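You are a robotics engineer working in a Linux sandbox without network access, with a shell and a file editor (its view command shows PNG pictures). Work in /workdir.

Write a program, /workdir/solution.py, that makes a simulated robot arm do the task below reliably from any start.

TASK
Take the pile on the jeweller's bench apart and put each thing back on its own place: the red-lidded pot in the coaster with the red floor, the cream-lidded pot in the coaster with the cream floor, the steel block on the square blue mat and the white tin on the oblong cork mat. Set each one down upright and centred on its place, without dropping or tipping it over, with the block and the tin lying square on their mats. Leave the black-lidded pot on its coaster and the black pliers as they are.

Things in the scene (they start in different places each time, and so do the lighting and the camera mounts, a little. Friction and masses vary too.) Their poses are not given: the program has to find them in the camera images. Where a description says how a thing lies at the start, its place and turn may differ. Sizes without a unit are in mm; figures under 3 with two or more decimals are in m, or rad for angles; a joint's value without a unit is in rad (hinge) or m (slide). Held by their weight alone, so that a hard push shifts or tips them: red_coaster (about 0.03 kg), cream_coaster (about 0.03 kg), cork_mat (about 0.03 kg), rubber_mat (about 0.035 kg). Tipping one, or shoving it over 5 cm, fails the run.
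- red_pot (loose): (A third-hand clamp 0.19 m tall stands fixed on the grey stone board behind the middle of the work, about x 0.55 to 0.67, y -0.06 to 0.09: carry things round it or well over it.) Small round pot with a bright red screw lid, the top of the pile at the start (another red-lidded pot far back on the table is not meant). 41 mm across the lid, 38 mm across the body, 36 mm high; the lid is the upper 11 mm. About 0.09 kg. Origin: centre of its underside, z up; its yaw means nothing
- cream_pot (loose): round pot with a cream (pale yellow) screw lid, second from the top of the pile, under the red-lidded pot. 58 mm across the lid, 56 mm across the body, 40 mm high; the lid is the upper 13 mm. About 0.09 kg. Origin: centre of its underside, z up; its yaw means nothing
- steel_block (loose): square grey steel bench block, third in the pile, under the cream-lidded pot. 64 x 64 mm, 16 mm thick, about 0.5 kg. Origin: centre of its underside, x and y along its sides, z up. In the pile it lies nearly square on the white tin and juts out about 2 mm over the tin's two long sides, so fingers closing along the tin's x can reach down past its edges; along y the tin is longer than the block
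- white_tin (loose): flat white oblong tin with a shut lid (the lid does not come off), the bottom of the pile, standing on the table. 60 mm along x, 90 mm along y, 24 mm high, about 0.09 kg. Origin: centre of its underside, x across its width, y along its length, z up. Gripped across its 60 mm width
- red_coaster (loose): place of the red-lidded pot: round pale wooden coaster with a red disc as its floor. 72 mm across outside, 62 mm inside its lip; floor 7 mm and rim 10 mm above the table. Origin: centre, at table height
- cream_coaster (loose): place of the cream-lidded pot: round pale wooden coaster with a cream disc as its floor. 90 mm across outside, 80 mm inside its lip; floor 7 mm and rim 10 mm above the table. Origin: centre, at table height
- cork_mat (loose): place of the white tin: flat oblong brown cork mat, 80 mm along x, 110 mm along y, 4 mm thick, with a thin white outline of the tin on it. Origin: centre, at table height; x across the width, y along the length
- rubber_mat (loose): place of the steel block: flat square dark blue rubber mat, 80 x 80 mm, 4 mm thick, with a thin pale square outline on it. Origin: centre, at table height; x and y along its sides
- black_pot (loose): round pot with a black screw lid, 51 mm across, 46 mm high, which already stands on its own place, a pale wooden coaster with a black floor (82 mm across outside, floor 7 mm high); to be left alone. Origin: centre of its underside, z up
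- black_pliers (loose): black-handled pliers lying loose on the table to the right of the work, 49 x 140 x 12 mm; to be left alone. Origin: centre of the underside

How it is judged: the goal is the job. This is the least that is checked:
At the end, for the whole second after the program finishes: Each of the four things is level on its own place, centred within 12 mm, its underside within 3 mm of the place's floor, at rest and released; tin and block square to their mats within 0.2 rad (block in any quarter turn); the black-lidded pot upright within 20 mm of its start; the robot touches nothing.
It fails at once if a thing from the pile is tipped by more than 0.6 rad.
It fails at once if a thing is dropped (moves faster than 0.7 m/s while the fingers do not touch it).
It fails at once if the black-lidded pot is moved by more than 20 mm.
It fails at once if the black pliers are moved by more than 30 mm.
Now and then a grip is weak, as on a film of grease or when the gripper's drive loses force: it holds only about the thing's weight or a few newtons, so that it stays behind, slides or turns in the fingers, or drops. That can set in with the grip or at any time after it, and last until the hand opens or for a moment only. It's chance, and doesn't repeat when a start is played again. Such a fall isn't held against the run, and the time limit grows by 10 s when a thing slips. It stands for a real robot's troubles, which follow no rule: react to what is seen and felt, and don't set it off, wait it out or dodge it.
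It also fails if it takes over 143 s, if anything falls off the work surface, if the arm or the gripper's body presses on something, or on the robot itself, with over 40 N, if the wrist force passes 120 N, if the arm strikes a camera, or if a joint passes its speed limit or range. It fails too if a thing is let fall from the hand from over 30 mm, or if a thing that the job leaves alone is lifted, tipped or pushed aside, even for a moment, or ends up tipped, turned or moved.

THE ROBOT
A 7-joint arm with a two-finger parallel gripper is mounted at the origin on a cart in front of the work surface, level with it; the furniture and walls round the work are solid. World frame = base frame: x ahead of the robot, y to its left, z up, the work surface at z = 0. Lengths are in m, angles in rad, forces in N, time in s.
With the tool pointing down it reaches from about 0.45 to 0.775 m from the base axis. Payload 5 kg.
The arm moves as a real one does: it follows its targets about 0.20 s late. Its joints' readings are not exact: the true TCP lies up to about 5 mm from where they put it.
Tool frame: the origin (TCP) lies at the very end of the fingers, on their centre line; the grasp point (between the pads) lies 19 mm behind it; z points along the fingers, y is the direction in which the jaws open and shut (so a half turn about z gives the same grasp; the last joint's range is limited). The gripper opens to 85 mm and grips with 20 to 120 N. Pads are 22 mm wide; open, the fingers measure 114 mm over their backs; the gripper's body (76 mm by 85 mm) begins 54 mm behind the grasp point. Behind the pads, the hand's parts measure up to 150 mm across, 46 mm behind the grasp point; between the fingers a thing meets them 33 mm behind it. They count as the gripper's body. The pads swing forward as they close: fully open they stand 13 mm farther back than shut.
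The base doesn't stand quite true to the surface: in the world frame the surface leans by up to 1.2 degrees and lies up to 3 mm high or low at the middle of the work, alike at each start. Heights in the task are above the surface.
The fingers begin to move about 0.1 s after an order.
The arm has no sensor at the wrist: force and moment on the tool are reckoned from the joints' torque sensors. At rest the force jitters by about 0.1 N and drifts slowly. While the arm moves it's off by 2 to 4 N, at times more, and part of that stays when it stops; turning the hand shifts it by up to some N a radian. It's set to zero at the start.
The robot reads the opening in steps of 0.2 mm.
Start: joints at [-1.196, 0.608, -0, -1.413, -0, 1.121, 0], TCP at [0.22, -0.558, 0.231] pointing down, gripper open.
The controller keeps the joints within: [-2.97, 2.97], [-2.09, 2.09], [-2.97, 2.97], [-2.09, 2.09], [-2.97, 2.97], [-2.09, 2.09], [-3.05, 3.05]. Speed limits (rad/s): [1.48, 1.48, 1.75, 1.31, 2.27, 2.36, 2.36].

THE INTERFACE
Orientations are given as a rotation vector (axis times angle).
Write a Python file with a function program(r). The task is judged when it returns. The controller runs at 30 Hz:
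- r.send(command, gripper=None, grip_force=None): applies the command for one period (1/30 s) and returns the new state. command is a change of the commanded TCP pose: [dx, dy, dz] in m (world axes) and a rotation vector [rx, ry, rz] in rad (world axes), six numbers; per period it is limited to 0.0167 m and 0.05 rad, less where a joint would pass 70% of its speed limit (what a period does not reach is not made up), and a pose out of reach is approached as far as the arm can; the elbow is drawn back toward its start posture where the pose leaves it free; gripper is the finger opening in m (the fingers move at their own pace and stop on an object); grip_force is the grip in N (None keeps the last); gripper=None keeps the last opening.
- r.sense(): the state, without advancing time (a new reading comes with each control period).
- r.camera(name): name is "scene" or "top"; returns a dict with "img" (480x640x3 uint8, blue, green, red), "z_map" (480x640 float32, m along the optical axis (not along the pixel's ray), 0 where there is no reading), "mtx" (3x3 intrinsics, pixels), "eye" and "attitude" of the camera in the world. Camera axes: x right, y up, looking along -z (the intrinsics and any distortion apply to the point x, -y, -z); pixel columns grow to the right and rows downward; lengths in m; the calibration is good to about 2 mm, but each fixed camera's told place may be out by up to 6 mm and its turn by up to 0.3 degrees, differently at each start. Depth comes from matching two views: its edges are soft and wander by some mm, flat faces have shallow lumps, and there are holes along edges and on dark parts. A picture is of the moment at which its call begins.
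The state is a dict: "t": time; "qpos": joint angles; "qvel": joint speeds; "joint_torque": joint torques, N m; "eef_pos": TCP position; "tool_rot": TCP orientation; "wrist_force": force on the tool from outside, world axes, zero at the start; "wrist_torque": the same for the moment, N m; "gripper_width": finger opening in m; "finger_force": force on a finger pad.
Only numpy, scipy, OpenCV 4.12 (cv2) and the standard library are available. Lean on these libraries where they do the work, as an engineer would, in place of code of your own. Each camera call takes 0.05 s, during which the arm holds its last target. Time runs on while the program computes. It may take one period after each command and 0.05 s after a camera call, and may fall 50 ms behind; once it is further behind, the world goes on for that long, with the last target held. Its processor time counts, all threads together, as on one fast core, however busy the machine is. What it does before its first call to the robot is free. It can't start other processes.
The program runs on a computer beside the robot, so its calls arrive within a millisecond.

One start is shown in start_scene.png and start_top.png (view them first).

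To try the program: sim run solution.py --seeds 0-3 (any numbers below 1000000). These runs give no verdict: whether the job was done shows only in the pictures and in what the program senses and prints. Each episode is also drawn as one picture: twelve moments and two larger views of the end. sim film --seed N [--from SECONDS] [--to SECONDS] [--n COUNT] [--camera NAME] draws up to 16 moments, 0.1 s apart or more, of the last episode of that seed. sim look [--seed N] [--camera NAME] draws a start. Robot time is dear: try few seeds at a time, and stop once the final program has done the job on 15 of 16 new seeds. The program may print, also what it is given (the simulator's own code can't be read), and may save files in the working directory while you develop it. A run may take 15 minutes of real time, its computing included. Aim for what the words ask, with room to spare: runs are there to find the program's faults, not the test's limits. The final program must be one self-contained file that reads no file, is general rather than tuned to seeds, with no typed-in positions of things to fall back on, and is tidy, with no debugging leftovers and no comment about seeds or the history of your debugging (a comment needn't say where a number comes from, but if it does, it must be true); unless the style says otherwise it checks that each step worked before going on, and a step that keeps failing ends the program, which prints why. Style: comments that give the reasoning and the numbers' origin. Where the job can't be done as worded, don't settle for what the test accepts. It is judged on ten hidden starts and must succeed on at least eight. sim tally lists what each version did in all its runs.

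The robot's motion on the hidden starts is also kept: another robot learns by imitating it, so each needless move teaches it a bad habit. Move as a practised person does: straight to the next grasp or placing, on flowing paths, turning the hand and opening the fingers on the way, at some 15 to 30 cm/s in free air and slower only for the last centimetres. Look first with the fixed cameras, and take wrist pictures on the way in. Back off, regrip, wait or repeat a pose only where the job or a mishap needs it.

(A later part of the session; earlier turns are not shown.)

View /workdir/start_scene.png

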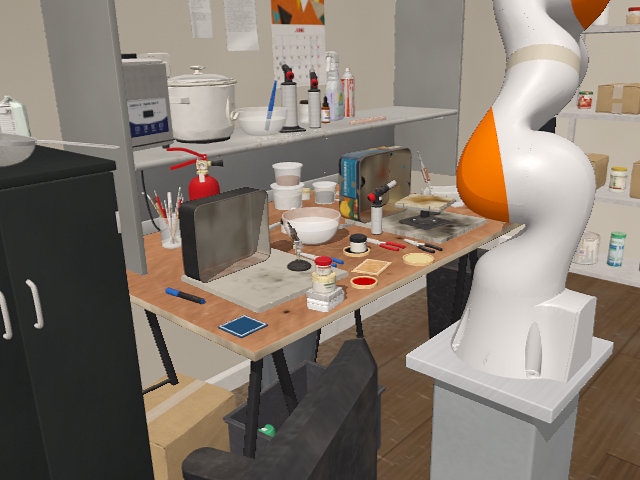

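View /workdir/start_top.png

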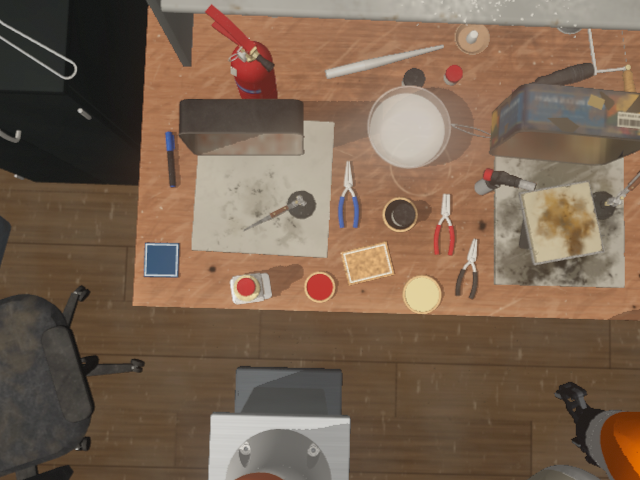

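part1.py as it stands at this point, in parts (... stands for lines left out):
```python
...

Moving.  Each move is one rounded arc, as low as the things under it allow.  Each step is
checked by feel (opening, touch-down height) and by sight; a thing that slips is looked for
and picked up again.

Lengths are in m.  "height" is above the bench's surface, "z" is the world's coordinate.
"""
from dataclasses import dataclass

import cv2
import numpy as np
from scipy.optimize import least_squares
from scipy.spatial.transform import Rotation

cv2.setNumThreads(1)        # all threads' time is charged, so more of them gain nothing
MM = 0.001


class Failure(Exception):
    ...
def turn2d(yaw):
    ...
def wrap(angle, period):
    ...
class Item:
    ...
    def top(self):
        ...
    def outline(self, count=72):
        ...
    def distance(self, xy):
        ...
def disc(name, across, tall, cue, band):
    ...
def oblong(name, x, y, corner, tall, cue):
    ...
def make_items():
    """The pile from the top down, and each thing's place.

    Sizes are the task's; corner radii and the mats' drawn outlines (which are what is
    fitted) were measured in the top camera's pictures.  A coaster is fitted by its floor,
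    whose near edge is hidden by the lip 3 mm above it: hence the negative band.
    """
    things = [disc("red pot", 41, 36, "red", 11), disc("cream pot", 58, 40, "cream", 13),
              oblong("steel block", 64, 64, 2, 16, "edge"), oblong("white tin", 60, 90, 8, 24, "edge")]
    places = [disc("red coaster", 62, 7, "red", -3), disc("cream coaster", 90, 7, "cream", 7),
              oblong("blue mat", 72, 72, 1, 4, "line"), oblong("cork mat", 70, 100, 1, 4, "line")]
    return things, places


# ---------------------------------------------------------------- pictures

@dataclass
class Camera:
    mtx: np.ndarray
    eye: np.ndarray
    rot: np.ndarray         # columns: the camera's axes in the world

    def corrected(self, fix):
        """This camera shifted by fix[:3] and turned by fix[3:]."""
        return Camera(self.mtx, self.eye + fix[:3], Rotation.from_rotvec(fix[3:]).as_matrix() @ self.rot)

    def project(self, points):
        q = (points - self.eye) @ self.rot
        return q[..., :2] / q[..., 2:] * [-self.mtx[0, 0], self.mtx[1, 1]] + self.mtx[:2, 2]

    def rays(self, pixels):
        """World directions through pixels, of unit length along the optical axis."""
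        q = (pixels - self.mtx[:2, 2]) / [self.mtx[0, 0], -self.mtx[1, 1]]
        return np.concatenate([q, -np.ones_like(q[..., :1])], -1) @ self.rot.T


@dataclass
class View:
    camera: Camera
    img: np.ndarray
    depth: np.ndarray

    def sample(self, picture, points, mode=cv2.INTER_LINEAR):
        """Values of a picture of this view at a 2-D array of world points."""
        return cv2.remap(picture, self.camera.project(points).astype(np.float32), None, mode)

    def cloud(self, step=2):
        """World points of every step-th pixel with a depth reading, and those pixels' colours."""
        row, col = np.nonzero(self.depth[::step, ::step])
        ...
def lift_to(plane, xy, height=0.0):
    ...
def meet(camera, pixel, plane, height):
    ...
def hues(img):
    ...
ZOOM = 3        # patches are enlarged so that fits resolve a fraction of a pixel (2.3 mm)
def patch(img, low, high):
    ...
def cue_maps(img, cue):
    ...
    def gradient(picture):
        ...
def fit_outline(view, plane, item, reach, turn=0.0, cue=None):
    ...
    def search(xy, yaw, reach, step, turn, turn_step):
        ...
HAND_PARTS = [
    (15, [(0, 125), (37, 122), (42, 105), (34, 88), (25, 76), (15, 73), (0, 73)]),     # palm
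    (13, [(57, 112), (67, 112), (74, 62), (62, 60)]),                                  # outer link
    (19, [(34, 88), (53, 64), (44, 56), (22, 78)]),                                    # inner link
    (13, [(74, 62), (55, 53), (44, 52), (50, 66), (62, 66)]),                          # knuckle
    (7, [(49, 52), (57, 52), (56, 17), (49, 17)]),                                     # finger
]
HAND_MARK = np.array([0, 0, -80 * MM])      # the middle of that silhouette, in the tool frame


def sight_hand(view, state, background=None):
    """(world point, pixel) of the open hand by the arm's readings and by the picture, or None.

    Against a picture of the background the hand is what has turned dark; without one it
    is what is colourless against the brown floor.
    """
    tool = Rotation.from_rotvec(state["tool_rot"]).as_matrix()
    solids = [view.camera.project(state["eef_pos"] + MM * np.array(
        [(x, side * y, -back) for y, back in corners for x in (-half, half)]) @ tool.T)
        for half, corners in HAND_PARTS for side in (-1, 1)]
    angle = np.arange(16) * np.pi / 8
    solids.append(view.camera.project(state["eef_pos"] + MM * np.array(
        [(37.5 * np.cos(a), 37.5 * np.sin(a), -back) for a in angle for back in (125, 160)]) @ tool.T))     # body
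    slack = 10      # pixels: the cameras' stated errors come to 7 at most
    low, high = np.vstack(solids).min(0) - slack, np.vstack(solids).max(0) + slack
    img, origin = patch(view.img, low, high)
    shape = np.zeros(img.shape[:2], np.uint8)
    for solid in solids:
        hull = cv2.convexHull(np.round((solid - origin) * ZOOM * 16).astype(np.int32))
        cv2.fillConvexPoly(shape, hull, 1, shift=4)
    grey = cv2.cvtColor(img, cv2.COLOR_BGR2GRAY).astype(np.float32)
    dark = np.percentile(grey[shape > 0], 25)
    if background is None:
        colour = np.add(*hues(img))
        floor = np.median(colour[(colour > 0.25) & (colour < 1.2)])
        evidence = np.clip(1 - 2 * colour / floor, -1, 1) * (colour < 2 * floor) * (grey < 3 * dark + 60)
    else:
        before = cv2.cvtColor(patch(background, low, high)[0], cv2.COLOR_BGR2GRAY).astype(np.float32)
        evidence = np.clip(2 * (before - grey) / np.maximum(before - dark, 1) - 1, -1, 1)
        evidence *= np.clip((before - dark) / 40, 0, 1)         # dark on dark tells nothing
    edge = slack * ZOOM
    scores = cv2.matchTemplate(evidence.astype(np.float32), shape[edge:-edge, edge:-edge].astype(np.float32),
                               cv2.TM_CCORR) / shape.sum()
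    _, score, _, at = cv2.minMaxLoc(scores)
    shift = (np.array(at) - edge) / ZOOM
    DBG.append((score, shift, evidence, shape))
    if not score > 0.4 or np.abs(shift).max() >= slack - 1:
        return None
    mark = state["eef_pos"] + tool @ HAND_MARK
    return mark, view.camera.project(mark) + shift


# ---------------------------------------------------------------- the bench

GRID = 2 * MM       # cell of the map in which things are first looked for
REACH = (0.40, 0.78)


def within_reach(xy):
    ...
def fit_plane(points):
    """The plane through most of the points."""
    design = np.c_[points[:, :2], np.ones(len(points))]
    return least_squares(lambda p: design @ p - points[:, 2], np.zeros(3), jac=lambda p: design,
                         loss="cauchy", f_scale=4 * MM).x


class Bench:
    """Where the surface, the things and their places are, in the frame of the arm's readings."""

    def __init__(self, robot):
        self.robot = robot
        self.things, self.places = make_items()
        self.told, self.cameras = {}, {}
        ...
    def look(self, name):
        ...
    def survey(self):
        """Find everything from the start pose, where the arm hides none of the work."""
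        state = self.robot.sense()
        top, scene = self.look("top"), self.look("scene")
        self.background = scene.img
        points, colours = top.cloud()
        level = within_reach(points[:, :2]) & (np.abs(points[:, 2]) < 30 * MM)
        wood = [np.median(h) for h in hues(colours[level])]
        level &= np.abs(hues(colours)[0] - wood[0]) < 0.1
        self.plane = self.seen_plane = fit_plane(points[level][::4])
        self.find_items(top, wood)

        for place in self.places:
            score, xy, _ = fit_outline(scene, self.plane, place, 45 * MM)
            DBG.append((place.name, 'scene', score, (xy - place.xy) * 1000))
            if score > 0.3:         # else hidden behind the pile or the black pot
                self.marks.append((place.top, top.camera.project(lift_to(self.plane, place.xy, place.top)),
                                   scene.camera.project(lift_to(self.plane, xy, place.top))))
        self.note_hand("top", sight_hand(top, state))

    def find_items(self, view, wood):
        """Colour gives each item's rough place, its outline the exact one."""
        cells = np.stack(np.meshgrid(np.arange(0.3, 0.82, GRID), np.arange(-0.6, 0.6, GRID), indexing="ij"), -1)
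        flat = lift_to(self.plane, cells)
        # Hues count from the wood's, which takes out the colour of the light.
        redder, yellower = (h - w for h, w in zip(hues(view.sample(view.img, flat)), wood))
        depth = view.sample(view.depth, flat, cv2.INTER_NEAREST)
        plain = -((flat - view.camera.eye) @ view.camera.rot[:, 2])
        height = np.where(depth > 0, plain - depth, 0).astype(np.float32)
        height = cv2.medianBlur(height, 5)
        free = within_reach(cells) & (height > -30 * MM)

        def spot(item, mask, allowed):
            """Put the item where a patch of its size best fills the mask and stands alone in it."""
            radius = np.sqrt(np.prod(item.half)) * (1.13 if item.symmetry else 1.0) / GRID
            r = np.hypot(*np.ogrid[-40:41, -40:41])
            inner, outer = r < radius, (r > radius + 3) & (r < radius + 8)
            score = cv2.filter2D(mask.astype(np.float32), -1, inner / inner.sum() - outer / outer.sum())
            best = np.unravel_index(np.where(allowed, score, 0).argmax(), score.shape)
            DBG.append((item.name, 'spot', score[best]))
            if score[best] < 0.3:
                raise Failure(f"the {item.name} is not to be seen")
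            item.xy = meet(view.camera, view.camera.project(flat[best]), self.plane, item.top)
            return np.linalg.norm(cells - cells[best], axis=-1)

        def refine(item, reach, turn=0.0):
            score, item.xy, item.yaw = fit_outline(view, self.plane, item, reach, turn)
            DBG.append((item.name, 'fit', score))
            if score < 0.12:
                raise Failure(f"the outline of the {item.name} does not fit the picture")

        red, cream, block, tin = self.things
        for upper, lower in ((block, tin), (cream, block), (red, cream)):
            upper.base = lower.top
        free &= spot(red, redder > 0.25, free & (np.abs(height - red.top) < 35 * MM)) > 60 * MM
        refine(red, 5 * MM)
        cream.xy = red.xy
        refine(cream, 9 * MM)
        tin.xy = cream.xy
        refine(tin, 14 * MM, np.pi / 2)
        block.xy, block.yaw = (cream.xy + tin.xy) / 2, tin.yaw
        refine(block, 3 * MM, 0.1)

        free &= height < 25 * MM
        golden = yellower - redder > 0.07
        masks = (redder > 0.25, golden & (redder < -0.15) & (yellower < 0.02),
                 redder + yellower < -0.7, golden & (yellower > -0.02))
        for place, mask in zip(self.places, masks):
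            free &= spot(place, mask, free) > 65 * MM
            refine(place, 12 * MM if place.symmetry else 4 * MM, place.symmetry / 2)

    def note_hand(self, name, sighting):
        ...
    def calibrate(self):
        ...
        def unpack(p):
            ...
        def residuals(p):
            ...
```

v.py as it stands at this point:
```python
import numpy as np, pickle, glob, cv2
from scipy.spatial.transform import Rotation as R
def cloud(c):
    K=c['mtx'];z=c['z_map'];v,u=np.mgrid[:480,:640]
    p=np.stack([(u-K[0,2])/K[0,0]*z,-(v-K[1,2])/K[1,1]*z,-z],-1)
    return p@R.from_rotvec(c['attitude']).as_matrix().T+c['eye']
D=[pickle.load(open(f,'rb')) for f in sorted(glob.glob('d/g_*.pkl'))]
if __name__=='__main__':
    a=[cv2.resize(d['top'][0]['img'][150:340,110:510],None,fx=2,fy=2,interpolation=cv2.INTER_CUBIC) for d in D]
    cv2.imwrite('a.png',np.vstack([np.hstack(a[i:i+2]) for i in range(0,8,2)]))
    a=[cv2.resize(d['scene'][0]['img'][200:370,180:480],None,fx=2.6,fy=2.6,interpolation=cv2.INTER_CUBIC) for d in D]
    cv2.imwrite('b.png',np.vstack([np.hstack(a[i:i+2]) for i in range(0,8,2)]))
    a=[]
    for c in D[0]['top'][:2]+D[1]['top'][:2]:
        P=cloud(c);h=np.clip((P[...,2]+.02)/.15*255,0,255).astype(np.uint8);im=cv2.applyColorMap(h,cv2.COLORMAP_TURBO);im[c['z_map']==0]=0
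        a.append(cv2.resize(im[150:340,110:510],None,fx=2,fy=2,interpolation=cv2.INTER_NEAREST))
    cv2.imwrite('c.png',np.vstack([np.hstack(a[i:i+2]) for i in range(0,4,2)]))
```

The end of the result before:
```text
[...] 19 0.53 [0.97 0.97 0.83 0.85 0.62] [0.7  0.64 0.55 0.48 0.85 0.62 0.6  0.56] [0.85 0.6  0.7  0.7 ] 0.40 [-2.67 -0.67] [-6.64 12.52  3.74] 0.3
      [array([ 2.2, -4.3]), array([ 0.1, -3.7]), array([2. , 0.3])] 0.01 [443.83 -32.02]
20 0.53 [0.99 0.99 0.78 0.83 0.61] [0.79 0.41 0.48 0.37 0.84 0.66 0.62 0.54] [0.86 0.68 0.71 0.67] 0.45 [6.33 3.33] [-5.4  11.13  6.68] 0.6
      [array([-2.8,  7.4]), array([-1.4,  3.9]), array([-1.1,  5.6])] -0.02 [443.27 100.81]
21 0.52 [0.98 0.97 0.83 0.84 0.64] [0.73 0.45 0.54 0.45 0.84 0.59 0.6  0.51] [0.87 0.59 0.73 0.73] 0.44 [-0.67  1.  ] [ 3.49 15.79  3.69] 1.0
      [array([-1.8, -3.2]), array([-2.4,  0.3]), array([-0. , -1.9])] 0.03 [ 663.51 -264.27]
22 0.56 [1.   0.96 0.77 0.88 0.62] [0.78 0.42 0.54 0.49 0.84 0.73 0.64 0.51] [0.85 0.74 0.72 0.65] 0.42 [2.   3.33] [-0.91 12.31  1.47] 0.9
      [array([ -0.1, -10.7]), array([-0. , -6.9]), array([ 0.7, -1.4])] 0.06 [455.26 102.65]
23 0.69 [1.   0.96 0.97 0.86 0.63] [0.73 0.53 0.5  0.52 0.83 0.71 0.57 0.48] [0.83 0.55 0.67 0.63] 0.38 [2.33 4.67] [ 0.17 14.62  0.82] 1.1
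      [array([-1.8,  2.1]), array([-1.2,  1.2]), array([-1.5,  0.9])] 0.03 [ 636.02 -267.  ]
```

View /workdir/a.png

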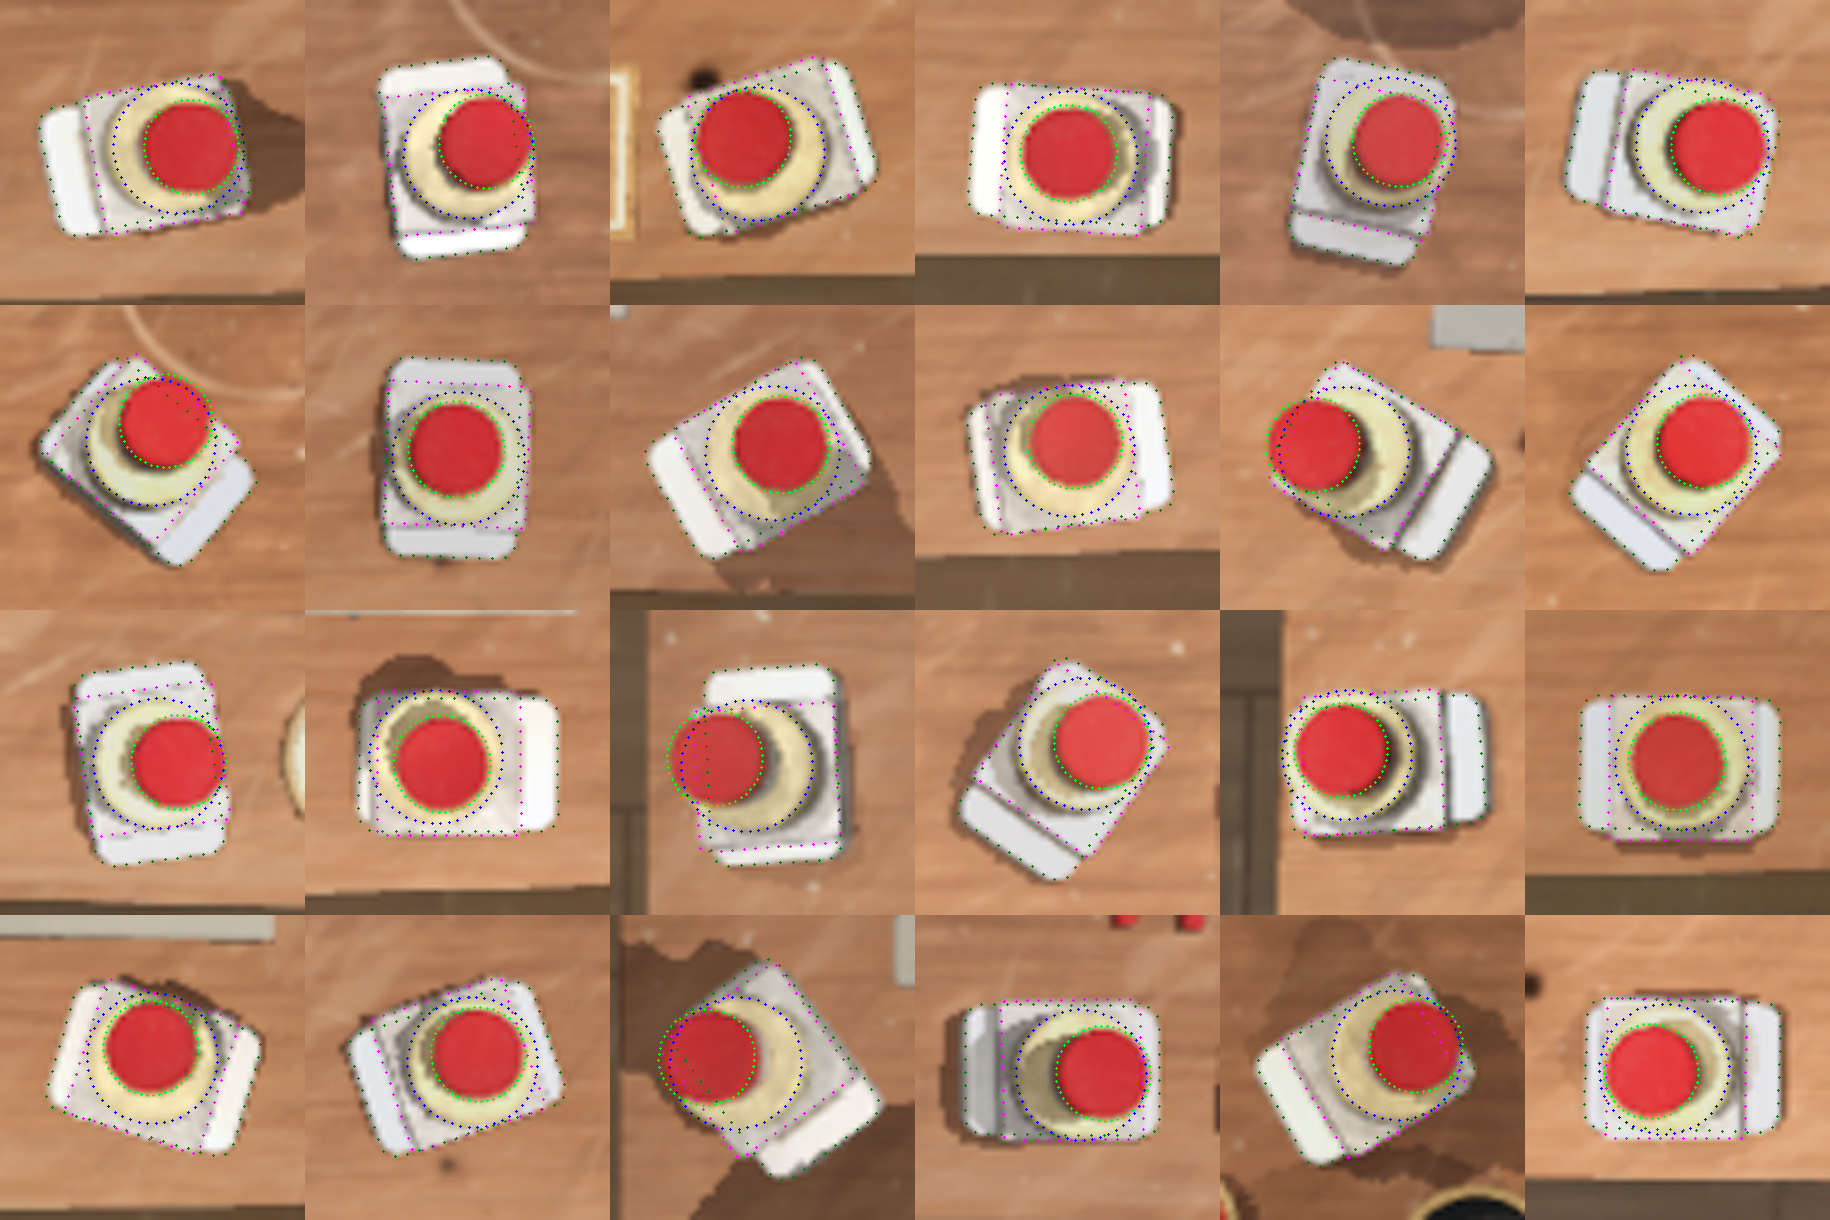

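```bash
cd /workdir; python3 - <<'E'
import re
s=open('part1.py').read()
s=re.sub(r".*DBG.*\n","",s)
a=s.index("def sight_hand");b=s.index("# ---------------------------------------------------------------- the bench")
s=s[:a]+'''def sight_hand(view, state, background=None):
    """(world point, pixel) of the open hand by the arm's readings and by the picture, or None.

    Against a picture of the background the hand is what has turned dark.  Without one (from
    above, where the wrist hides its round body) it is what is grey against the brown floor.
    """
    tool = Rotation.from_rotvec(state["tool_rot"]).as_matrix()
    solids = [[(x, side * y, -back) for y, back in corners for x in (-half, half)]
              for half, corners in HAND_PARTS for side in (-1, 1)]
    if background is not None:
        solids.append(HAND_BODY)
    solids = [view.camera.project(state["eef_pos"] + MM * np.array(solid) @ tool.T) for solid in solids]
    slack = 11      # pixels: the stated errors of camera and arm come to about 9
    low, high = np.vstack(solids).min(0) - slack, np.vstack(solids).max(0) + slack
    img, origin = patch(view.img, low, high)
    shape = np.zeros(img.shape[:2], np.uint8)
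    for solid in solids:
        hull = cv2.convexHull(np.round((solid - origin) * ZOOM * 16).astype(np.int32))
        cv2.fillConvexPoly(shape, hull, 1, shift=4)

    # Evidence per pixel: +1 hand, -1 background, 0 can't tell.
    grey = cv2.cvtColor(img, cv2.COLOR_BGR2GRAY).astype(np.float32)
    dark = np.percentile(grey[shape > 0], 25)
    if background is None:
        colour = np.add(*hues(img))
        colour -= np.median(colour[(shape > 0) & (grey <= dark)])
        floor = np.median(colour[(colour > 0.2) & (colour < 1.2)])
        evidence = np.clip(1 - 2 * colour / floor, -1, 1) * (colour < 2 * floor)       # the orange wrist: 0
    else:
        before = cv2.cvtColor(patch(background, low, high)[0], cv2.COLOR_BGR2GRAY).astype(np.float32)
        evidence = np.clip(2 * (before - grey) / np.maximum(before - dark, 1) - 1, -1, 1)
        evidence *= np.clip((before - dark) / 40, 0, 1)
    edge = slack * ZOOM
    scores = cv2.matchTemplate(evidence.astype(np.float32), shape[edge:-edge, edge:-edge].astype(np.float32),
                               cv2.TM_CCORR) / shape.sum()
    _, score, _, at = cv2.minMaxLoc(scores)
    shift = (np.array(at) - edge) / ZOOM
    if not score > 0.3 or np.abs(shift).max() >= slack - 1:
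        return None
    mark = state["eef_pos"] + tool @ HAND_MARK
    return mark, view.camera.project(mark) + shift


'''
s=s.replace("HAND_MARK = ","HAND_BODY = [(37.5 * np.cos(a), 37.5 * np.sin(a), -back) for a in np.arange(16) * np.pi / 8 for back in (125, 160)]\nHAND_MARK = ")
s=s.replace('''    def corrected(self, fix):
        """This camera shifted by fix[:3] and turned by fix[3:]."""
        return Camera(self.mtx, self.eye + fix[:3], Rotation.from_rotvec(fix[3:]).as_matrix() @ self.rot)
''','''    def corrected(self, fix, twist):
        """This camera shifted by fix[:3], turned by fix[3:], then swung about the base's axis."""
        own, swing = Rotation.from_rotvec([fix[3:], [0, 0, twist]]).as_matrix()
        return Camera(self.mtx, swing @ (self.eye + fix[:3]), swing @ own @ self.rot)
''')
s=s.replace('''    depth: np.ndarray

    def sample(self, picture, points, mode=cv2.INTER_LINEAR):
        """Values of a picture of this view at a 2-D array of world points."""
        return cv2.remap(picture, self.camera.project(points).astype(np.float32), None, mode)
''','''    depth: np.ndarray

    def sample(self, points):
        """At a 2-D array of world points: the colour, and how far in front of each the seen surface lies (or nan)."""
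        pixels = self.camera.project(points).astype(np.float32)
        depth = cv2.remap(self.depth, pixels, None, cv2.INTER_NEAREST)
        front = np.where(depth > 0, (self.camera.eye - points) @ self.camera.rot[:, 2] - depth, np.nan)
        return cv2.remap(self.img, pixels, None, cv2.INTER_LINEAR), front.astype(np.float32)
''')
s=s.replace("from dataclasses import dataclass\n","from dataclasses import dataclass, replace\n").replace("from scipy.optimize","from scipy.ndimage import gaussian_filter1d\nfrom scipy.optimize").replace("from scipy.spatial.transform","from scipy.spatial import ConvexHull\nfrom scipy.spatial.transform")
s=s.replace("""fitted) were measured in the top camera's pictures.  A coaster is fitted by its floor,
    whose near edge is hidden by the lip 3 mm above it: hence the negative band.""","""fitted) were measured in the top camera's pictures.  The red coaster is fitted by its floor,
    whose near edge is hidden by the lip 3 mm above it: hence the negative band.  The cream
    one's floor looks much like its rim, so it is fitted by its outside.""")
open('p1.py','w').write(s)
E
cat > p2.py <<'E'
# ---------------------------------------------------------------- the bench

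REACH = (0.40, 0.78)                                # the stated reach, and a thing's width nearer
CLAMP = ((0.55, -0.06), (0.67, 0.09), 0.19)         # as given; too thin for the depth pictures
GRID = 2 * MM                                       # cell of the map in which things are first looked for
CELLS = np.stack(np.meshgrid(np.arange(0.3, 0.82, GRID), np.arange(-0.6, 0.6, GRID), indexing="ij"), -1)


def within_reach(xy):
    radius = np.linalg.norm(xy, axis=-1)
    return (radius > REACH[0]) & (radius < REACH[1]) & (xy[..., 0] > 0.3)


def fit_plane(points):
    """The plane through most of the points."""
    design = np.c_[points[:, :2], np.ones(len(points))]
    return least_squares(lambda p: design @ p - points[:, 2], np.zeros(3), jac=lambda p: design,
                         loss="cauchy", f_scale=4 * MM).x


class Bench:
    """Where the surface, the things and their places are, in the frame of the arm's readings."""

    def __init__(self, robot):
        self.robot = robot
        self.things, self.places = make_items()
        self.told, self.cameras = {}, {}        # as the cameras report themselves, and as adjusted
        self.hand_sightings = []                # (camera's name, world point, pixel)
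        self.marks = []                         # (height, pixel in top, pixel in scene) of the places
        self.depth_bias = 0.0                   # how much too high the top camera's depth puts the surface

    def look(self, name):
        shot = self.robot.camera(name)
        if name not in self.told:
            rot = Rotation.from_rotvec(shot["attitude"]).as_matrix()
            self.told[name] = self.cameras[name] = Camera(np.array(shot["mtx"]), np.array(shot["eye"]), rot)
        return View(self.cameras[name], shot["img"], shot["z_map"])

    def survey(self):
        """Find everything from the start pose, where the arm hides none of the work."""
        state = self.robot.sense()
        top, scene = self.look("top"), self.look("scene")
        self.first_top, self.background = top, scene.img
        points, colours = top.cloud()
        level = within_reach(points[:, :2]) & (np.abs(points[:, 2]) < 30 * MM)
        self.wood = [np.median(h) for h in hues(colours[level])]
        level &= np.abs(hues(colours)[0] - self.wood[0]) < 0.1
        self.plane = self.seen_plane = fit_plane(points[level][::4])
        self.find_items(top)
        for place in self.places:
            # Seen at a slant, the cameras' errors stretch to some 40 mm along the surface.
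            score, xy, _ = fit_outline(scene, self.plane, place, 45 * MM)
            if score > 0.45:        # else largely hidden behind the pile or the black pot
                self.marks.append((place.top, top.camera.project(lift_to(self.plane, place.xy, place.top)),
                                   scene.camera.project(lift_to(self.plane, xy, place.top))))
        self.calibrate("top", sight_hand(top, state))
        self.map_fixtures()

    def chart(self, view):
        """Over CELLS as seen from above: two hues, counted from the wood's to take out the light's colour, and height."""
        colour, front = view.sample(lift_to(self.plane, CELLS))
        redder, yellower = (h - w for h, w in zip(hues(colour), self.wood))
        return redder, yellower, cv2.medianBlur(np.nan_to_num(front - self.depth_bias), 5)

    def find_items(self, view):
        """Colour gives each item's rough place, its outline the exact one."""
        redder, yellower, height = self.chart(view)
        free = within_reach(CELLS) & (height > -30 * MM)

        def spot(item, mask, allowed):
            """Put the item where a disc of its area best fills the mask and stands alone in it."""
            radius = np.sqrt(np.prod(item.half)) * (1.13 if item.symmetry else 1.0) / GRID
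            r = np.hypot(*np.ogrid[-40:41, -40:41])
            inner, outer = r < radius, (r > radius + 3) & (r < radius + 8)
            score = allowed * cv2.filter2D(mask.astype(np.float32), -1, inner / inner.sum() - outer / outer.sum())
            if score.max() < 0.35:
                raise Failure(f"the {item.name} is not to be seen")
            cell = CELLS[np.unravel_index(score.argmax(), score.shape)]
            item.xy = meet(view.camera, view.camera.project(lift_to(self.plane, cell)), self.plane, item.top)
            return np.linalg.norm(CELLS - cell, axis=-1)

        def refine(item, reach, turn=0.0):
            score, item.xy, item.yaw = fit_outline(view, self.plane, item, reach, turn)
            if score < 0.2:
                raise Failure(f"the outline of the {item.name} does not fit the picture")

        red, cream, block, tin = self.things
        for upper, lower in ((block, tin), (cream, block), (red, cream)):
            upper.base = lower.top
        free &= spot(red, redder > 0.25, free & (np.abs(height - red.top) < 35 * MM)) > 60 * MM
        refine(red, 5 * MM)
        cream.xy = red.xy
        refine(cream, 10 * MM)
        tin.xy = cream.xy
        refine(tin, 14 * MM, np.pi / 2)
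        # The block's ends barely show on the tin, so it is sought only close to its two neighbours.
        block.xy, block.yaw = (cream.xy + tin.xy) / 2, tin.yaw
        refine(block, 3 * MM, 0.1)

        # The hue limits lie between the values measured for these colours under differing lights.
        free &= height < 25 * MM
        golden = yellower - redder > 0.07
        masks = (redder > 0.25, golden & (redder < -0.15) & (yellower < 0.02),
                 redder + yellower < -0.7, golden & (yellower > -0.02))
        for place, mask in zip(self.places, masks):
            free &= spot(place, mask, free) > 65 * MM
            refine(place, 12 * MM if place.symmetry else 4 * MM, place.symmetry / 2)

    def calibrate(self, name, sighting):
        """Take in a sighting of the hand: adjust cameras and surface to all that was seen, and move the items along.

        Unknowns: each camera's shift and turn (0..11); a twist of the arm's readings about
        the base's axis (12); the depth's bias (13); the surface (14..16).  Each is divided by
        its likely size, mostly about half the task's bound; a fit is good to half a pixel.
        """
        if sighting is None:
            print(f"the {name} camera does not show the hand clearly; going on with the calibration so far")
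        else:
            self.hand_sightings.append((name, *sighting))
        corners = lift_to(self.seen_plane, np.array([(x, y) for x in (0.42, 0.72) for y in (-0.35, 0.35)]))
        in_camera = (corners - self.told["top"].eye) @ self.told["top"].rot
        spread = np.r_[np.tile([3 * MM] * 3 + [0.002] * 3, 2), 0.007, 6 * MM]

        def unpack(p):
            return {"top": self.told["top"].corrected(p[:6], p[12]),
                    "scene": self.told["scene"].corrected(p[6:12], p[12])}, p[14:]

        def misfit(pixels):
            miss = pixels / 0.5
            return miss / (1 + miss @ miss / 100) ** 0.3        # a wrong fit counts for less

        def residuals(p):
            cameras, plane = unpack(p)
            seen = cameras["top"].eye + in_camera @ cameras["top"].rot.T
            out = [p[:14] / spread, [plane @ [0.5, 0, 1] / (4 * MM)],
                   (seen[:, 2] - lift_to(plane, seen[:, :2], p[13])[:, 2]) / (1.5 * MM)]
            out += [misfit(cameras[by].project(point) - pixel) for by, point, pixel in self.hand_sightings]
            for height, above, aside in self.marks:
                point = lift_to(plane, meet(cameras["top"], above, plane, height), height)
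                out.append(misfit(cameras["scene"].project(point) - aside))
            return np.concatenate(out)

        self.fit = least_squares(residuals, self.fit if hasattr(self, "fit") else np.r_[np.zeros(14), self.seen_plane],
                                 x_scale=MM, method="lm", ftol=1e-3).x
        cameras, plane = unpack(self.fit)
        for item in self.things + self.places:
            pixel = self.cameras["top"].project(lift_to(self.plane, item.xy, item.top))
            item.xy = meet(cameras["top"], pixel, plane, item.top)
        self.cameras, self.plane, self.depth_bias = cameras, plane, self.fit[13]

    def map_fixtures(self):
        """Points (x, y, height), one per 8 mm square, on whatever stands on the bench apart from the pile."""
        points, _ = replace(self.first_top, camera=self.cameras["top"]).cloud()
        points[:, 2] -= lift_to(self.plane, points[:, :2], self.depth_bias)[:, 2]
        radius = np.linalg.norm(points[:, :2], axis=1)
        points = points[(points[:, 0] > 0.38) & (radius < REACH[1] + 0.1) & (points[:, 2] > 28 * MM)
                        & (points[:, 2] < 0.4) & (self.things[-1].distance(points[:, :2]) > 22 * MM)]
        points = points[np.argsort(-points[:, 2])]
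        points = points[np.unique(np.floor(points[:, :2] / (8 * MM)), axis=0, return_index=True)[1]]
        low, high, tall = CLAMP
        clamp = [(x, y, tall) for x in np.linspace(low[0], high[0], 7) for y in np.linspace(low[1], high[1], 11)]
        self.fixtures = np.vstack([points, clamp])
        self.pile = replace(self.things[-1])

    def obstacles(self, but=()):
        """World points on the tops of the fixtures and of the things."""
        points = [self.fixtures]
        for thing in self.things:
            if thing not in but:
                ring = thing.xy + thing.outline(24)[0] @ turn2d(thing.yaw).T
                points.append(np.c_[ring, np.full(len(ring), thing.top)])
        points = np.vstack(points)
        return lift_to(self.plane, points[:, :2], points[:, 2])

    def shows(self, view, thing):
        """Whether the view is free onto the thing's top; a margin is kept, as the depth's edges are soft."""
        ring, normals = thing.outline(24)
        rim = thing.xy + np.stack([ring * 0.5, ring + 8 * MM * normals]) @ turn2d(thing.yaw).T
        front = view.sample(lift_to(self.plane, rim, thing.top))[1]
        return np.mean(front > 60 * MM) < 0.05 and np.mean(np.isnan(front)) < 0.4

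    def measure(self, view, thing):
        """Update the pose of a thing that should be about where it is thought to be.  False if it is not seen there."""
        if not self.shows(view, thing):
            return False
        score, xy, yaw = fit_outline(view, self.plane, thing, 6 * MM, 0.1)
        LOG("measure", thing.name, score, (xy - thing.xy) * 1000, yaw - thing.yaw)
        if score < 0.3:
            return False
        thing.xy, thing.yaw = xy, yaw
        return True


# ---------------------------------------------------------------- the hand's room

OPEN = 85 * MM
MARGIN = 12 * MM        # sideways, for the depth's soft edges and the arm's lag
HEADROOM = 22 * MM      # under the hand and its load; a load can sag by less than this before it is lost


def pad_rise(opening):
    """How far the fingertips stand back from the TCP (13 mm when open; the rest measured in pictures)."""
    return np.interp(opening, [0, 0.041, 0.064, OPEN], [0, 1.5 * MM, 6 * MM, 13 * MM])


def hand_boxes(opening):
    """The hand as boxes (half thickness, half width along the jaws, z of the underside above the TCP)."""
    rise = pad_rise(opening)
    return [(11 * MM, opening / 2 + 15 * MM, rise),                         # fingers
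            (20 * MM, max(opening / 2 + 33 * MM, 68 * MM), rise + 40 * MM),     # links
            (38 * MM, 43 * MM, 73 * MM),                                    # body
            (60 * MM, 60 * MM, 165 * MM)]                                   # wrist


def side_gaps(points, xy, yaw, box):
    """Level distances [pose, point] from a box of the hand, at each of several poses, to the points."""
    dx, dy = points[:, 0] - xy[:, :1], points[:, 1] - xy[:, 1:]
    cos, sin = np.cos(yaw)[:, None], np.sin(yaw)[:, None]
    return np.hypot(np.maximum(np.abs(dx * cos + dy * sin) - box[0], 0),
                    np.maximum(np.abs(dy * cos - dx * sin) - box[1], 0))


def choose_yaw(options, present, tcp, opening, points):
    """Of the hand's possible turns at a pose, the nearest that has room and keeps the last joint in range."""
    options = options[np.abs(options - np.arctan2(tcp[1], tcp[0])) < 2.7]
    gap = np.full(len(options), 30 * MM)
    for box in hand_boxes(opening):
        # 30 mm extra: the depth misses the clear rim of the bowl, which stands 25 mm over its contents.
        high = points[(points[:, 2] + 30 * MM * (box[2] > 40 * MM) > tcp[2] + box[2])]
        if len(high):
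            gap = np.minimum(gap, side_gaps(high, np.tile(tcp[:2], (len(options), 1)), options, box).min(1))
    return options[np.argmin(np.abs(options - present) - gap / (10 * MM))]      # 10 mm of room is worth a radian


def resample(line, step):
    """Rows at even steps along a polyline whose length lies in its first three columns."""
    run = np.r_[0, np.cumsum(np.linalg.norm(np.diff(line[:, :3], axis=0), axis=1))]
    at = np.linspace(0, run[-1], int(run[-1] / step) + 3)
    return np.stack([np.interp(at, run, column) for column in line.T], 1)


def rounded(line, radius, step):
    """The polyline with its corners rounded off and its ends kept."""
    line = resample(line, step)
    pad = int(4 * radius / step) + 1
    return gaussian_filter1d(np.pad(line, ((pad, pad), (0, 0)), "reflect", reflect_type="odd"),
                             radius / step, axis=0)[pad:-pad]


def plan_arc(start, goal, leave, arrive, boxes, points):
    """Rows (x, y, z, yaw) from start to goal: upright below z = leave and z = arrive, and clear of the points between.

    Of the straight way and the ways round the clamp's two front corners, the shortest is taken.
    """
    (front, right), (_, left), _ = CLAMP
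    bends = sorted([(front - 0.11, right - 0.05), (front - 0.11, left + 0.05)], key=lambda b: abs(b[1] - start[1]))
    bends = [b for b in bends if (b[1] - start[1]) * (b[1] - goal[1]) < 0]
    blend = 18 * MM
    best = None
    for via in [[]] + [[b] for b in bends] + [bends] * (len(bends) == 2):
        track = rounded(np.array([(*p[:2], 0) for p in (start, *via, goal)]), 50 * MM, 10 * MM)[:, :2]
        run = np.r_[0, np.cumsum(np.linalg.norm(np.diff(track, axis=0), axis=1) + 1e-6)]
        yaw = start[3] + (goal[3] - start[3]) * (0.5 - 0.5 * np.cos(np.pi * run / run[-1]))
        near = points[np.all((points[:, :2] > track.min(0) - 0.11) & (points[:, :2] < track.max(0) + 0.11), axis=1)]
        # The least height anywhere clears the pliers, the coasters and the stone board.
        z = np.full(len(track), 15 * MM + HEADROOM - min(box[2] for box in boxes))
        for box in boxes:
            over = np.where(side_gaps(near, track, yaw, box) < MARGIN, near[:, 2] + HEADROOM - box[2], 0)
            z = np.maximum(z, over.max(1, initial=0))
        z[0], z[-1] = max(z[0], leave + blend, start[2]), max(z[-1], arrive + blend, goal[2])
        # A string pulled taut over these heights rises and falls once only.
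        hull = np.sort(ConvexHull(np.c_[np.r_[run, 0, run[-1]], np.r_[z, -1, -1]], qhull_options="QbB").vertices)[:-2]
        line = np.vstack([start, np.c_[track, np.interp(run, run[hull], z[hull]), yaw], goal])
        length = np.linalg.norm(np.diff(line[:, :3], axis=0), axis=1).sum()
        if best is None or length < best[0]:
            best = (length, line)
    return rounded(best[1], blend, MM)


# ---------------------------------------------------------------- the arm

PERIOD = 1 / 30
SPEED = 0.28
ACCELERATION = 0.9
CREEP = 10 * MM         # per s, for touching down: the arm is stiff (some 40 N/mm) and stops late
JOINT_SPEEDS = 0.6 * np.array([1.48, 1.48, 1.31, 2.36, 2.36])       # joints 1, 2, 4, 6, 7; the controller cuts in at 0.7


def joint_angles(path):
    """Joints 1, 2, 4, 6 and 7 along a path, with the tool down and the elbow up (a KUKA iiwa's link lengths)."""
    upper, fore = 0.42, 0.40
    out, up = np.hypot(path[:, 0], path[:, 1]), path[:, 2] + 0.30 - 0.36
    bend = np.arccos(np.clip((out ** 2 + up ** 2 - upper ** 2 - fore ** 2) / (2 * upper * fore), -1, 1))
    shoulder = np.arctan2(out, up) - np.arctan2(fore * np.sin(bend), upper + fore * np.cos(bend))
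    base = np.arctan2(path[:, 1], path[:, 0])
    return np.c_[base, shoulder, bend, shoulder + bend, base - path[:, 3]]


def timed(path, creep):
    """The path's poses at the controller's rate; its last `creep` metres go at touching speed."""
    steps = np.diff(path[:, :3], axis=0)
    length = np.linalg.norm(steps, axis=1) + 1e-9
    left = np.cumsum(length[::-1])[::-1] - length / 2
    curvature = np.linalg.norm(np.gradient(steps / length[:, None], axis=0), axis=1) / length
    speed = np.minimum(SPEED, np.sqrt(ACCELERATION / (curvature + 1e-6)))
    speed = np.minimum(speed, length / (np.abs(np.diff(joint_angles(path), axis=0)) / JOINT_SPEEDS + 1e-9).max(1))
    # Slowing with the way left: a load that has sagged in the fingers still lands softly.
    speed = np.minimum(speed, CREEP + 3.5 * np.maximum(left - creep, 0) if creep else 0.04 + 4 * left)
    for order in (range(len(speed)), reversed(range(len(speed)))):
        last = 0.0
        for i in order:
            last = speed[i] = min(speed[i], np.sqrt(last ** 2 + 2 * ACCELERATION * length[i]))
    time = np.r_[0, np.cumsum(length / speed)]
    at = np.arange(1, np.ceil(time[-1] / PERIOD) + 1) * PERIOD
    return np.stack([np.interp(at, time, column) for column in path.T], 1)


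class Arm:
    """Keeps count of the commanded pose (x, y, z, yaw), since the robot takes only changes of it."""

    def __init__(self, robot):
        self.robot = robot
        self.state = robot.sense()
        self.attitude = Rotation.from_rotvec(self.state["tool_rot"])
        axes = self.attitude.as_matrix()
        self.pose = np.r_[self.state["eef_pos"], np.arctan2(axes[1, 0], axes[0, 0])]
        self.opening = OPEN
        self.pushes = []        # the latest upward forces on the tool

    @property
    def tcp(self):
        return np.array(self.state["eef_pos"])

    @property
    def width(self):
        return self.state["gripper_width"]

    def step(self, pose=None, grip_force=None):
        pose = self.pose if pose is None else pose
        attitude = Rotation.from_euler("xz", [np.pi, pose[3]])
        move = pose[:3] - self.pose[:3]
        move *= min(1, 16 * MM / (np.linalg.norm(move) + 1e-9))
        self.state = self.robot.send([*move, *(attitude * self.attitude.inv()).as_rotvec()],
                                     gripper=self.opening, grip_force=grip_force)
        self.pose, self.attitude = np.r_[self.pose[:3] + move, pose[3]], attitude
        self.pushes = self.pushes[-9:] + [self.state["wrist_force"][2]]

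    def felt(self, force):
        """Whether the upward force has just risen by this much; only a rise tells, as the reading's zero wanders."""
        return self.pushes[-1] - np.median(self.pushes) > force

    def halt(self, up=0.0):
        """Take back the lead that the command has over the arm."""
        stop = np.r_[self.tcp + [0, 0, up], self.pose[3]]
        while np.linalg.norm(stop - self.pose) > 1e-6:
            self.step(stop)

    def settle(self, within, touch=np.inf):
        """Wait for the lagging arm to come this close to its command.  False if it meets something or stays off."""
        for _ in range(30):
            if np.linalg.norm(self.tcp - self.pose[:3]) < within:
                return True
            self.step()
            if self.felt(touch):
                break
        return False

    def fingers(self, opening, grip_force=None):
        """Move the fingers, and wait until they have arrived or are stopped."""
        self.opening = opening
        widths = []
        for _ in range(40):
            self.step(grip_force=grip_force)
            widths.append(self.width)
            if abs(self.width - opening) < 2 * MM or (len(widths) > 5 and np.ptp(widths[-3:]) < 0.3 * MM):
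                break


# ---------------------------------------------------------------- the job

# Per thing: how far below its top the fingertips reach, and the grip in N.  The tips stay
# above its underside, so they touch neither what it lies on nor its place.  The grips hold
# many times the weight, yet would let it slide before a bump could overload the wrist.
GRASPS = {"red pot": (22 * MM, 25), "cream pot": (23 * MM, 25), "steel block": (13 * MM, 40), "white tin": (16 * MM, 30)}
TURNS = np.arange(-12, 13)


class Job:
    def __init__(self, robot):
        self.bench, self.arm = Bench(robot), Arm(robot)
        self.leave = 0.0        # z up to which the hand must rise upright from where it is

    def run(self):
        bench = self.bench
        bench.survey()
        for thing, place in zip(bench.things, bench.places):
            if not self.pick(thing) or not self.put(thing, place):
                raise Failure("lost")
        self.withdraw()

    def pick(self, thing):
        """Go to the thing and grip it across its x.  False if the fingers meet something else."""
        arm, bench = self.arm, self.bench
        depth, force = GRASPS[thing.name]
        width = 2 * thing.half[0]
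        tcp = lift_to(bench.plane, thing.xy, thing.top - depth - pad_rise(width))
        options = thing.yaw + np.pi / 2 + TURNS * np.pi if thing.symmetry else arm.pose[3] + TURNS * np.pi / 12
        under = [other for other in bench.things if other.distance(thing.xy) < 0]
        yaw = choose_yaw(options, arm.pose[3], tcp, OPEN, bench.obstacles(but=under))
        arrive = tcp[2] + depth
        path = plan_arc(arm.pose, np.r_[tcp, yaw], self.leave, arrive, hand_boxes(OPEN), bench.obstacles(but=[thing]))
        for pose in timed(path, 0):
            if arm.tcp[2] > self.leave - 5 * MM:
                arm.opening = OPEN
            arm.step(pose)
            if arm.felt(10):
                raise Failure("bump")
        arm.settle(2 * MM, 10)
        state = bench.robot.sense()
        view = bench.look("scene")
        arm.opening = 0.0
        arm.step(grip_force=force)
        bench.calibrate("scene", sight_hand(view, state, bench.background))
        arm.fingers(0.0)
        LOG("grip", thing.name, arm.width, arm.state["finger_force"], (thing.xy - arm.tcp[:2]) @ turn2d(yaw) * 1000, bench.plane * 1000, bench.fit[12])
        return abs(arm.width - width) < 5 * MM

    def put(self, thing, place):
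        """Carry the gripped thing to its place and set it down.  False if it is lost on the way."""
        arm, bench = self.arm, self.bench
        held = arm.width
        # The jaws have centred it one way; the other way it sits where it was seen.
        aside = (thing.xy - arm.tcp[:2]) @ turn2d(arm.pose[3])[:, 0]
        hang = arm.tcp[2] - lift_to(bench.plane, thing.xy, thing.base)[2]
        release = held + 12 * MM
        tcp = lift_to(bench.plane, place.xy, place.top + hang)
        options = (place.yaw + np.pi / 2 + TURNS * thing.symmetry if thing.symmetry
                   else arm.pose[3] + TURNS * np.pi / 12)
        points = bench.obstacles(but=[thing])
        yaw = choose_yaw(options, arm.pose[3], tcp, release, points)
        tcp[:2] -= aside * turn2d(yaw)[:, 0]
        doubt = 6 * MM
        boxes = hand_boxes(held) + [(thing.half[1], thing.half[0], -hang)]
        path = plan_arc(arm.pose, np.r_[tcp - [0, 0, doubt], yaw], arm.pose[2] + 10 * MM, tcp[2] + 15 * MM, boxes, points)
        touched = False
        for pose in timed(path, doubt + 2 * MM):
            arm.step(pose)
            if arm.width < held - 5 * MM:
                return False
            if np.linalg.norm(arm.tcp - tcp) < 25 * MM and arm.felt(2.5):
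                touched = True
                break
        LOG("touch", thing.name, touched, (arm.tcp - tcp) * 1000, arm.tcp, arm.width - held)
        arm.halt(0.2 * MM)
        thing.xy, thing.base, thing.yaw = place.xy, place.top, yaw - np.pi / 2
        arm.opening = release
        arm.step()
        view = bench.look("top")
        for other in bench.things[bench.things.index(thing) + 1:][:1]:
            bench.measure(view, other)
        arm.fingers(release)
        self.leave = lift_to(bench.plane, thing.xy, thing.top)[2]
        return True

    def withdraw(self):
        arm = self.arm
        goal = arm.pose + [0, 0, 0.09, 0]
        for pose in timed(resample(np.array([arm.pose, goal]), MM), 0):
            arm.step(pose)
        arm.settle(3 * MM)


def program(r):
    try:
        Job(r).run()
    except Failure as failure:
        print(f"Stopped: {failure}.")
E
cat > tail.py <<'E'

import pickle, time as _t
np.set_printoptions(precision=2, suppress=True, linewidth=200)
_R=None
def LOG(*a): print('%.2f'%_R.sense()['t'],*[round(float(x),4) if isinstance(x,(float,np.floating)) else x for x in a])
class Rec:
    def __init__(s,r): s.r=r;s.log=[];s.pics=[]
    def sense(s): return s.r.sense()
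    def send(s,c,gripper=None,grip_force=None):
        st=s.r.send(c,gripper=gripper,grip_force=grip_force);s.log.append((c,gripper,st));return st
    def camera(s,n):
        st=s.r.sense();c=s.r.camera(n);s.pics.append((n,st,c));return c
def program(r):
    global _R
    _R=rec=Rec(r);job=Job(rec)
    try: job.run()
    except Failure as f: print('Stopped',f)
    LOG('end');a=job.arm;b=job.bench
    goal=np.array([.3,-.52,.25,-1.]);a.opening=OPEN
    line=np.array([a.pose,[*a.pose[:2],.25,a.pose[3]],[.44,min(a.pose[1],-.1),.25,(a.pose[3]-1)/2],goal])
    for p in timed(rounded(line,.03,MM),0):a.step(p)
    a.settle(.003);v=b.look('top');b.look('scene')
    for t,p in zip(b.things,b.places):
        u=replace(t,xy=p.xy);sc,xy,yaw=fit_outline(v,b.plane,u,.012,.2,'edge');LOG('final',t.name,sc,(xy-p.xy)*1000,wrap(yaw-p.yaw,np.pi/2) if t.symmetry else '',p.xy)
    tag='%d'%(b.told['top'].eye[0]*1e6);print('tag',tag)
    for o in(b,):o.robot=None
    pickle.dump((rec.log,rec.pics[:24],[vars(t) for t in b.things],[vars(p) for p in b.places],b.plane,{k:vars(c) for k,c in b.cameras.items()},b.depth_bias),open('d/r_%s.pkl'%tag,'wb'))
E
cat p1.py p2.py tail.py > dev.py; time sim run dev.py --seeds 0-3
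```

```text
seed 0: ran (26.04 s, 0.41 s of it while the program computed)
  peaks (forces smoothed over 0.04 s; joint_speed as a share of its limit): {'wrist_N': 33.7, 'joint_speed': 0.6}
  printed:
    3.86 grip red pot 0.0386 24.3014 [-0.01 -0.05] [-4.24 11.81  2.48] 0.0069
    6.39 touch red pot True [-0.03  0.2  -0.41] [ 0.45 -0.32  0.02] 0.0
    6.51 measure cream pot 0.6094 [0. 0.] 0.0
    9.12 grip cream pot 0.0567 24.3478 [-0.09 -0.07] [-4.29 11.86  2.14] 0.007
    11.36 touch cream pot True [-0.11  0.2  -0.3 ] [ 0.52 -0.23  0.02] 0.0
    11.47 measure steel block 0.4246 [ 0. -3.] -0.01
    13.69 grip steel block 0.0633 38.8861 [0.01 0.24] [-4.14 11.84  2.55] 0.0066
    15.53 touch steel block True [-0.17 -0.25  0.54] [0.45 0.1  0.  ] -0.0003
    17.56 grip white tin 0.059 29.9304 [0.16 0.13] [-4.06 11.76  3.07] 0.0062
    20.36 touch white tin True [-0.14  0.1  -0.36] [ 0.65 -0.26  0.  ] -0.0002
    21.51 end
    24.68 final red pot 0.413 [-4.5 -1.8]  [ 0.45 -0.32]
    24.68 final cream pot 0.3067 [-1.5  3. ]  [ 0.52 -0.24]
    24.68 final steel block 0.4759 [-4.8  3. ] 0.01 [0.45 0.1 ]
    24.68 final white tin 0.5807 [ 0.6 -1.5] 0.02 [ 0.65 -0.26]
    tag 457157
seed 1: ran (22.36 s, 0.38 s of it while the program computed)
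  peaks (forces smoothed over 0.04 s; joint_speed as a share of its limit): {'wrist_N': 29.93, 'joint_speed': 0.48}
  printed:
    5.17 grip red pot 0.0386 24.363 [-4.2  -3.91] [-4.2  17.42  3.86] 0.0022
    7.41 touch red pot True [ 6.02 -2.59  0.58] [ 0.46 -0.04  0.02] -0.0002
    7.53 measure cream pot 0.6358 [0.6 0. ] 0.0
    10.47 grip cream pot 0.0567 24.6335 [-3.39 -5.74] [-4.2  17.42  3.86] 0.0022
    12.74 touch cream pot True [ 6.01 -2.44  3.97] [ 0.47 -0.15  0.02] -0.0002
    12.86 measure steel block 0.488 [-1.2  3. ] 0.0
    16.11 grip steel block 0.063 40.499 [-4.47 -5.15] [-4.2  17.44  3.64] 0.0023
    Stopped lost
    16.44 end
    21.01 final red pot 0.4495 [ 9.9 -3.6]  [ 0.45 -0.03]
    21.01 final cream pot 0.3105 [ 8.4 -4.8]  [ 0.46 -0.14]
    21.01 final steel block 0.419 [2.4 6. ] 0.2 [ 0.48 -0.28]
    21.01 final white tin 0.454 [ 0.  -4.5] 0.06 [0.45 0.26]
    tag 456902
seed 2: ran (29.58 s, 0.25 s of it while the program computed)
  peaks (forces smoothed over 0.04 s; joint_speed as a share of its limit): {'wrist_N': 46.69, 'joint_speed': 0.52}
  printed:
    2.87 grip red pot 0.0386 24.579 [-0.23  0.21] [-5.66 13.98  4.7 ] 0.0011
    6.67 touch red pot True [-0.01 -0.17 -1.57] [0.47 0.3  0.02] 0.0
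    6.78 measure cream pot 0.6378 [0.3 1.8] 0.0
    10.57 grip cream pot 0.0567 25.1673 [ 0.03 -0.21] [-5.69 13.92  4.68] 0.0009
    13.10 touch cream pot True [-0.02 -0.17 -0.78] [ 0.45 -0.03  0.02] 0.0
    13.22 measure steel block 0.5551 [0. 0.] 0.02
    15.73 grip steel block 0.0632 42.7577 [-0.22 -0.01] [-5.61 13.93  4.93] 0.001
    18.00 touch steel block True [-0.39  0.05 -0.01] [ 0.65 -0.27 -0.  ] -0.0002
    20.43 grip white tin 0.059 31.8753 [-0.11 -0.08] [-5.57 13.91  5.11] 0.0009
    23.50 touch white tin True [-0.02 -0.17 -0.82] [0.44 0.1  0.01] -0.0002
    24.65 end
    28.18 final red pot 0.5484 [3.9 0.6]  [0.47 0.3 ]
    28.18 final cream pot 0.2657 [1.8 0.3]  [ 0.45 -0.03]
    28.18 final steel block 0.6189 [ 1.2 -1.2] -0.03 [ 0.65 -0.27]
    28.18 final white tin 0.537 [3.9 1.2] -0.01 [0.44 0.1 ]
    tag 443375
seed 3: ran (27.61 s, 0.47 s of it while the program computed)
  peaks (forces smoothed over 0.04 s; joint_speed as a share of its limit): {'wrist_N': 36.44, 'joint_speed': 0.6}
  printed:
    3.73 grip red pot 0.0385 24.6823 [-0.29  0.19] [-1.5  10.21  2.8 ] 0.004
    6.97 touch red pot True [-0.01 -0.28  1.24] [0.44 0.19 0.03] 0.0
    7.08 measure cream pot 0.6304 [0.3 0. ] 0.0
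    10.53 grip cream pot 0.0567 25.6607 [-0.07 -0.07] [-1.5  10.21  2.8 ] 0.004
    12.63 touch cream pot True [0.2  0.13 0.34] [ 0.44 -0.31  0.02] 0.0
    12.75 measure steel block 0.4957 [-0.3 -0.3] 0.01
    15.07 grip steel block 0.064 39.8625 [-0.33  0.01] [-1.56 10.18  2.8 ] 0.0038
    17.47 touch steel block True [-0.11 -0.25  1.11] [ 0.44 -0.04  0.  ] -0.0003
    17.58 measure white tin 0.7115 [0. 0.] 0.01
    20.13 grip white tin 0.06 29.5367 [-0.28 -0.05] [-1.61 10.16  2.8 ] 0.0036
    22.50 touch white tin True [ 0.25 -0.1   1.48] [ 0.45 -0.18  0.01] -0.0002
    23.65 end
    26.25 final red pot 0.4776 [ 0.9 -2.7]  [0.44 0.19]
    26.25 final cream pot 0.3854 [ 0.3 -3.3]  [ 0.44 -0.31]
    26.25 final steel block 0.3447 [-5.7 -5.4] 0.01 [ 0.44 -0.04]
    26.25 final white tin 0.441 [ 2.7 -2.1] 0.0 [ 0.45 -0.18]
    tag 458590
seed 0 drawn, picture: /workdir/pics/film_31_0.png
seed 1 drawn, picture: /workdir/pics/film_31_1.png
seed 2 drawn, picture: /workdir/pics/film_31_2.png
seed 3 drawn, picture: /workdir/pics/film_31_3.png
4 run

real	1m46.602s
user	0m0.076s
sys	0m0.026s
```

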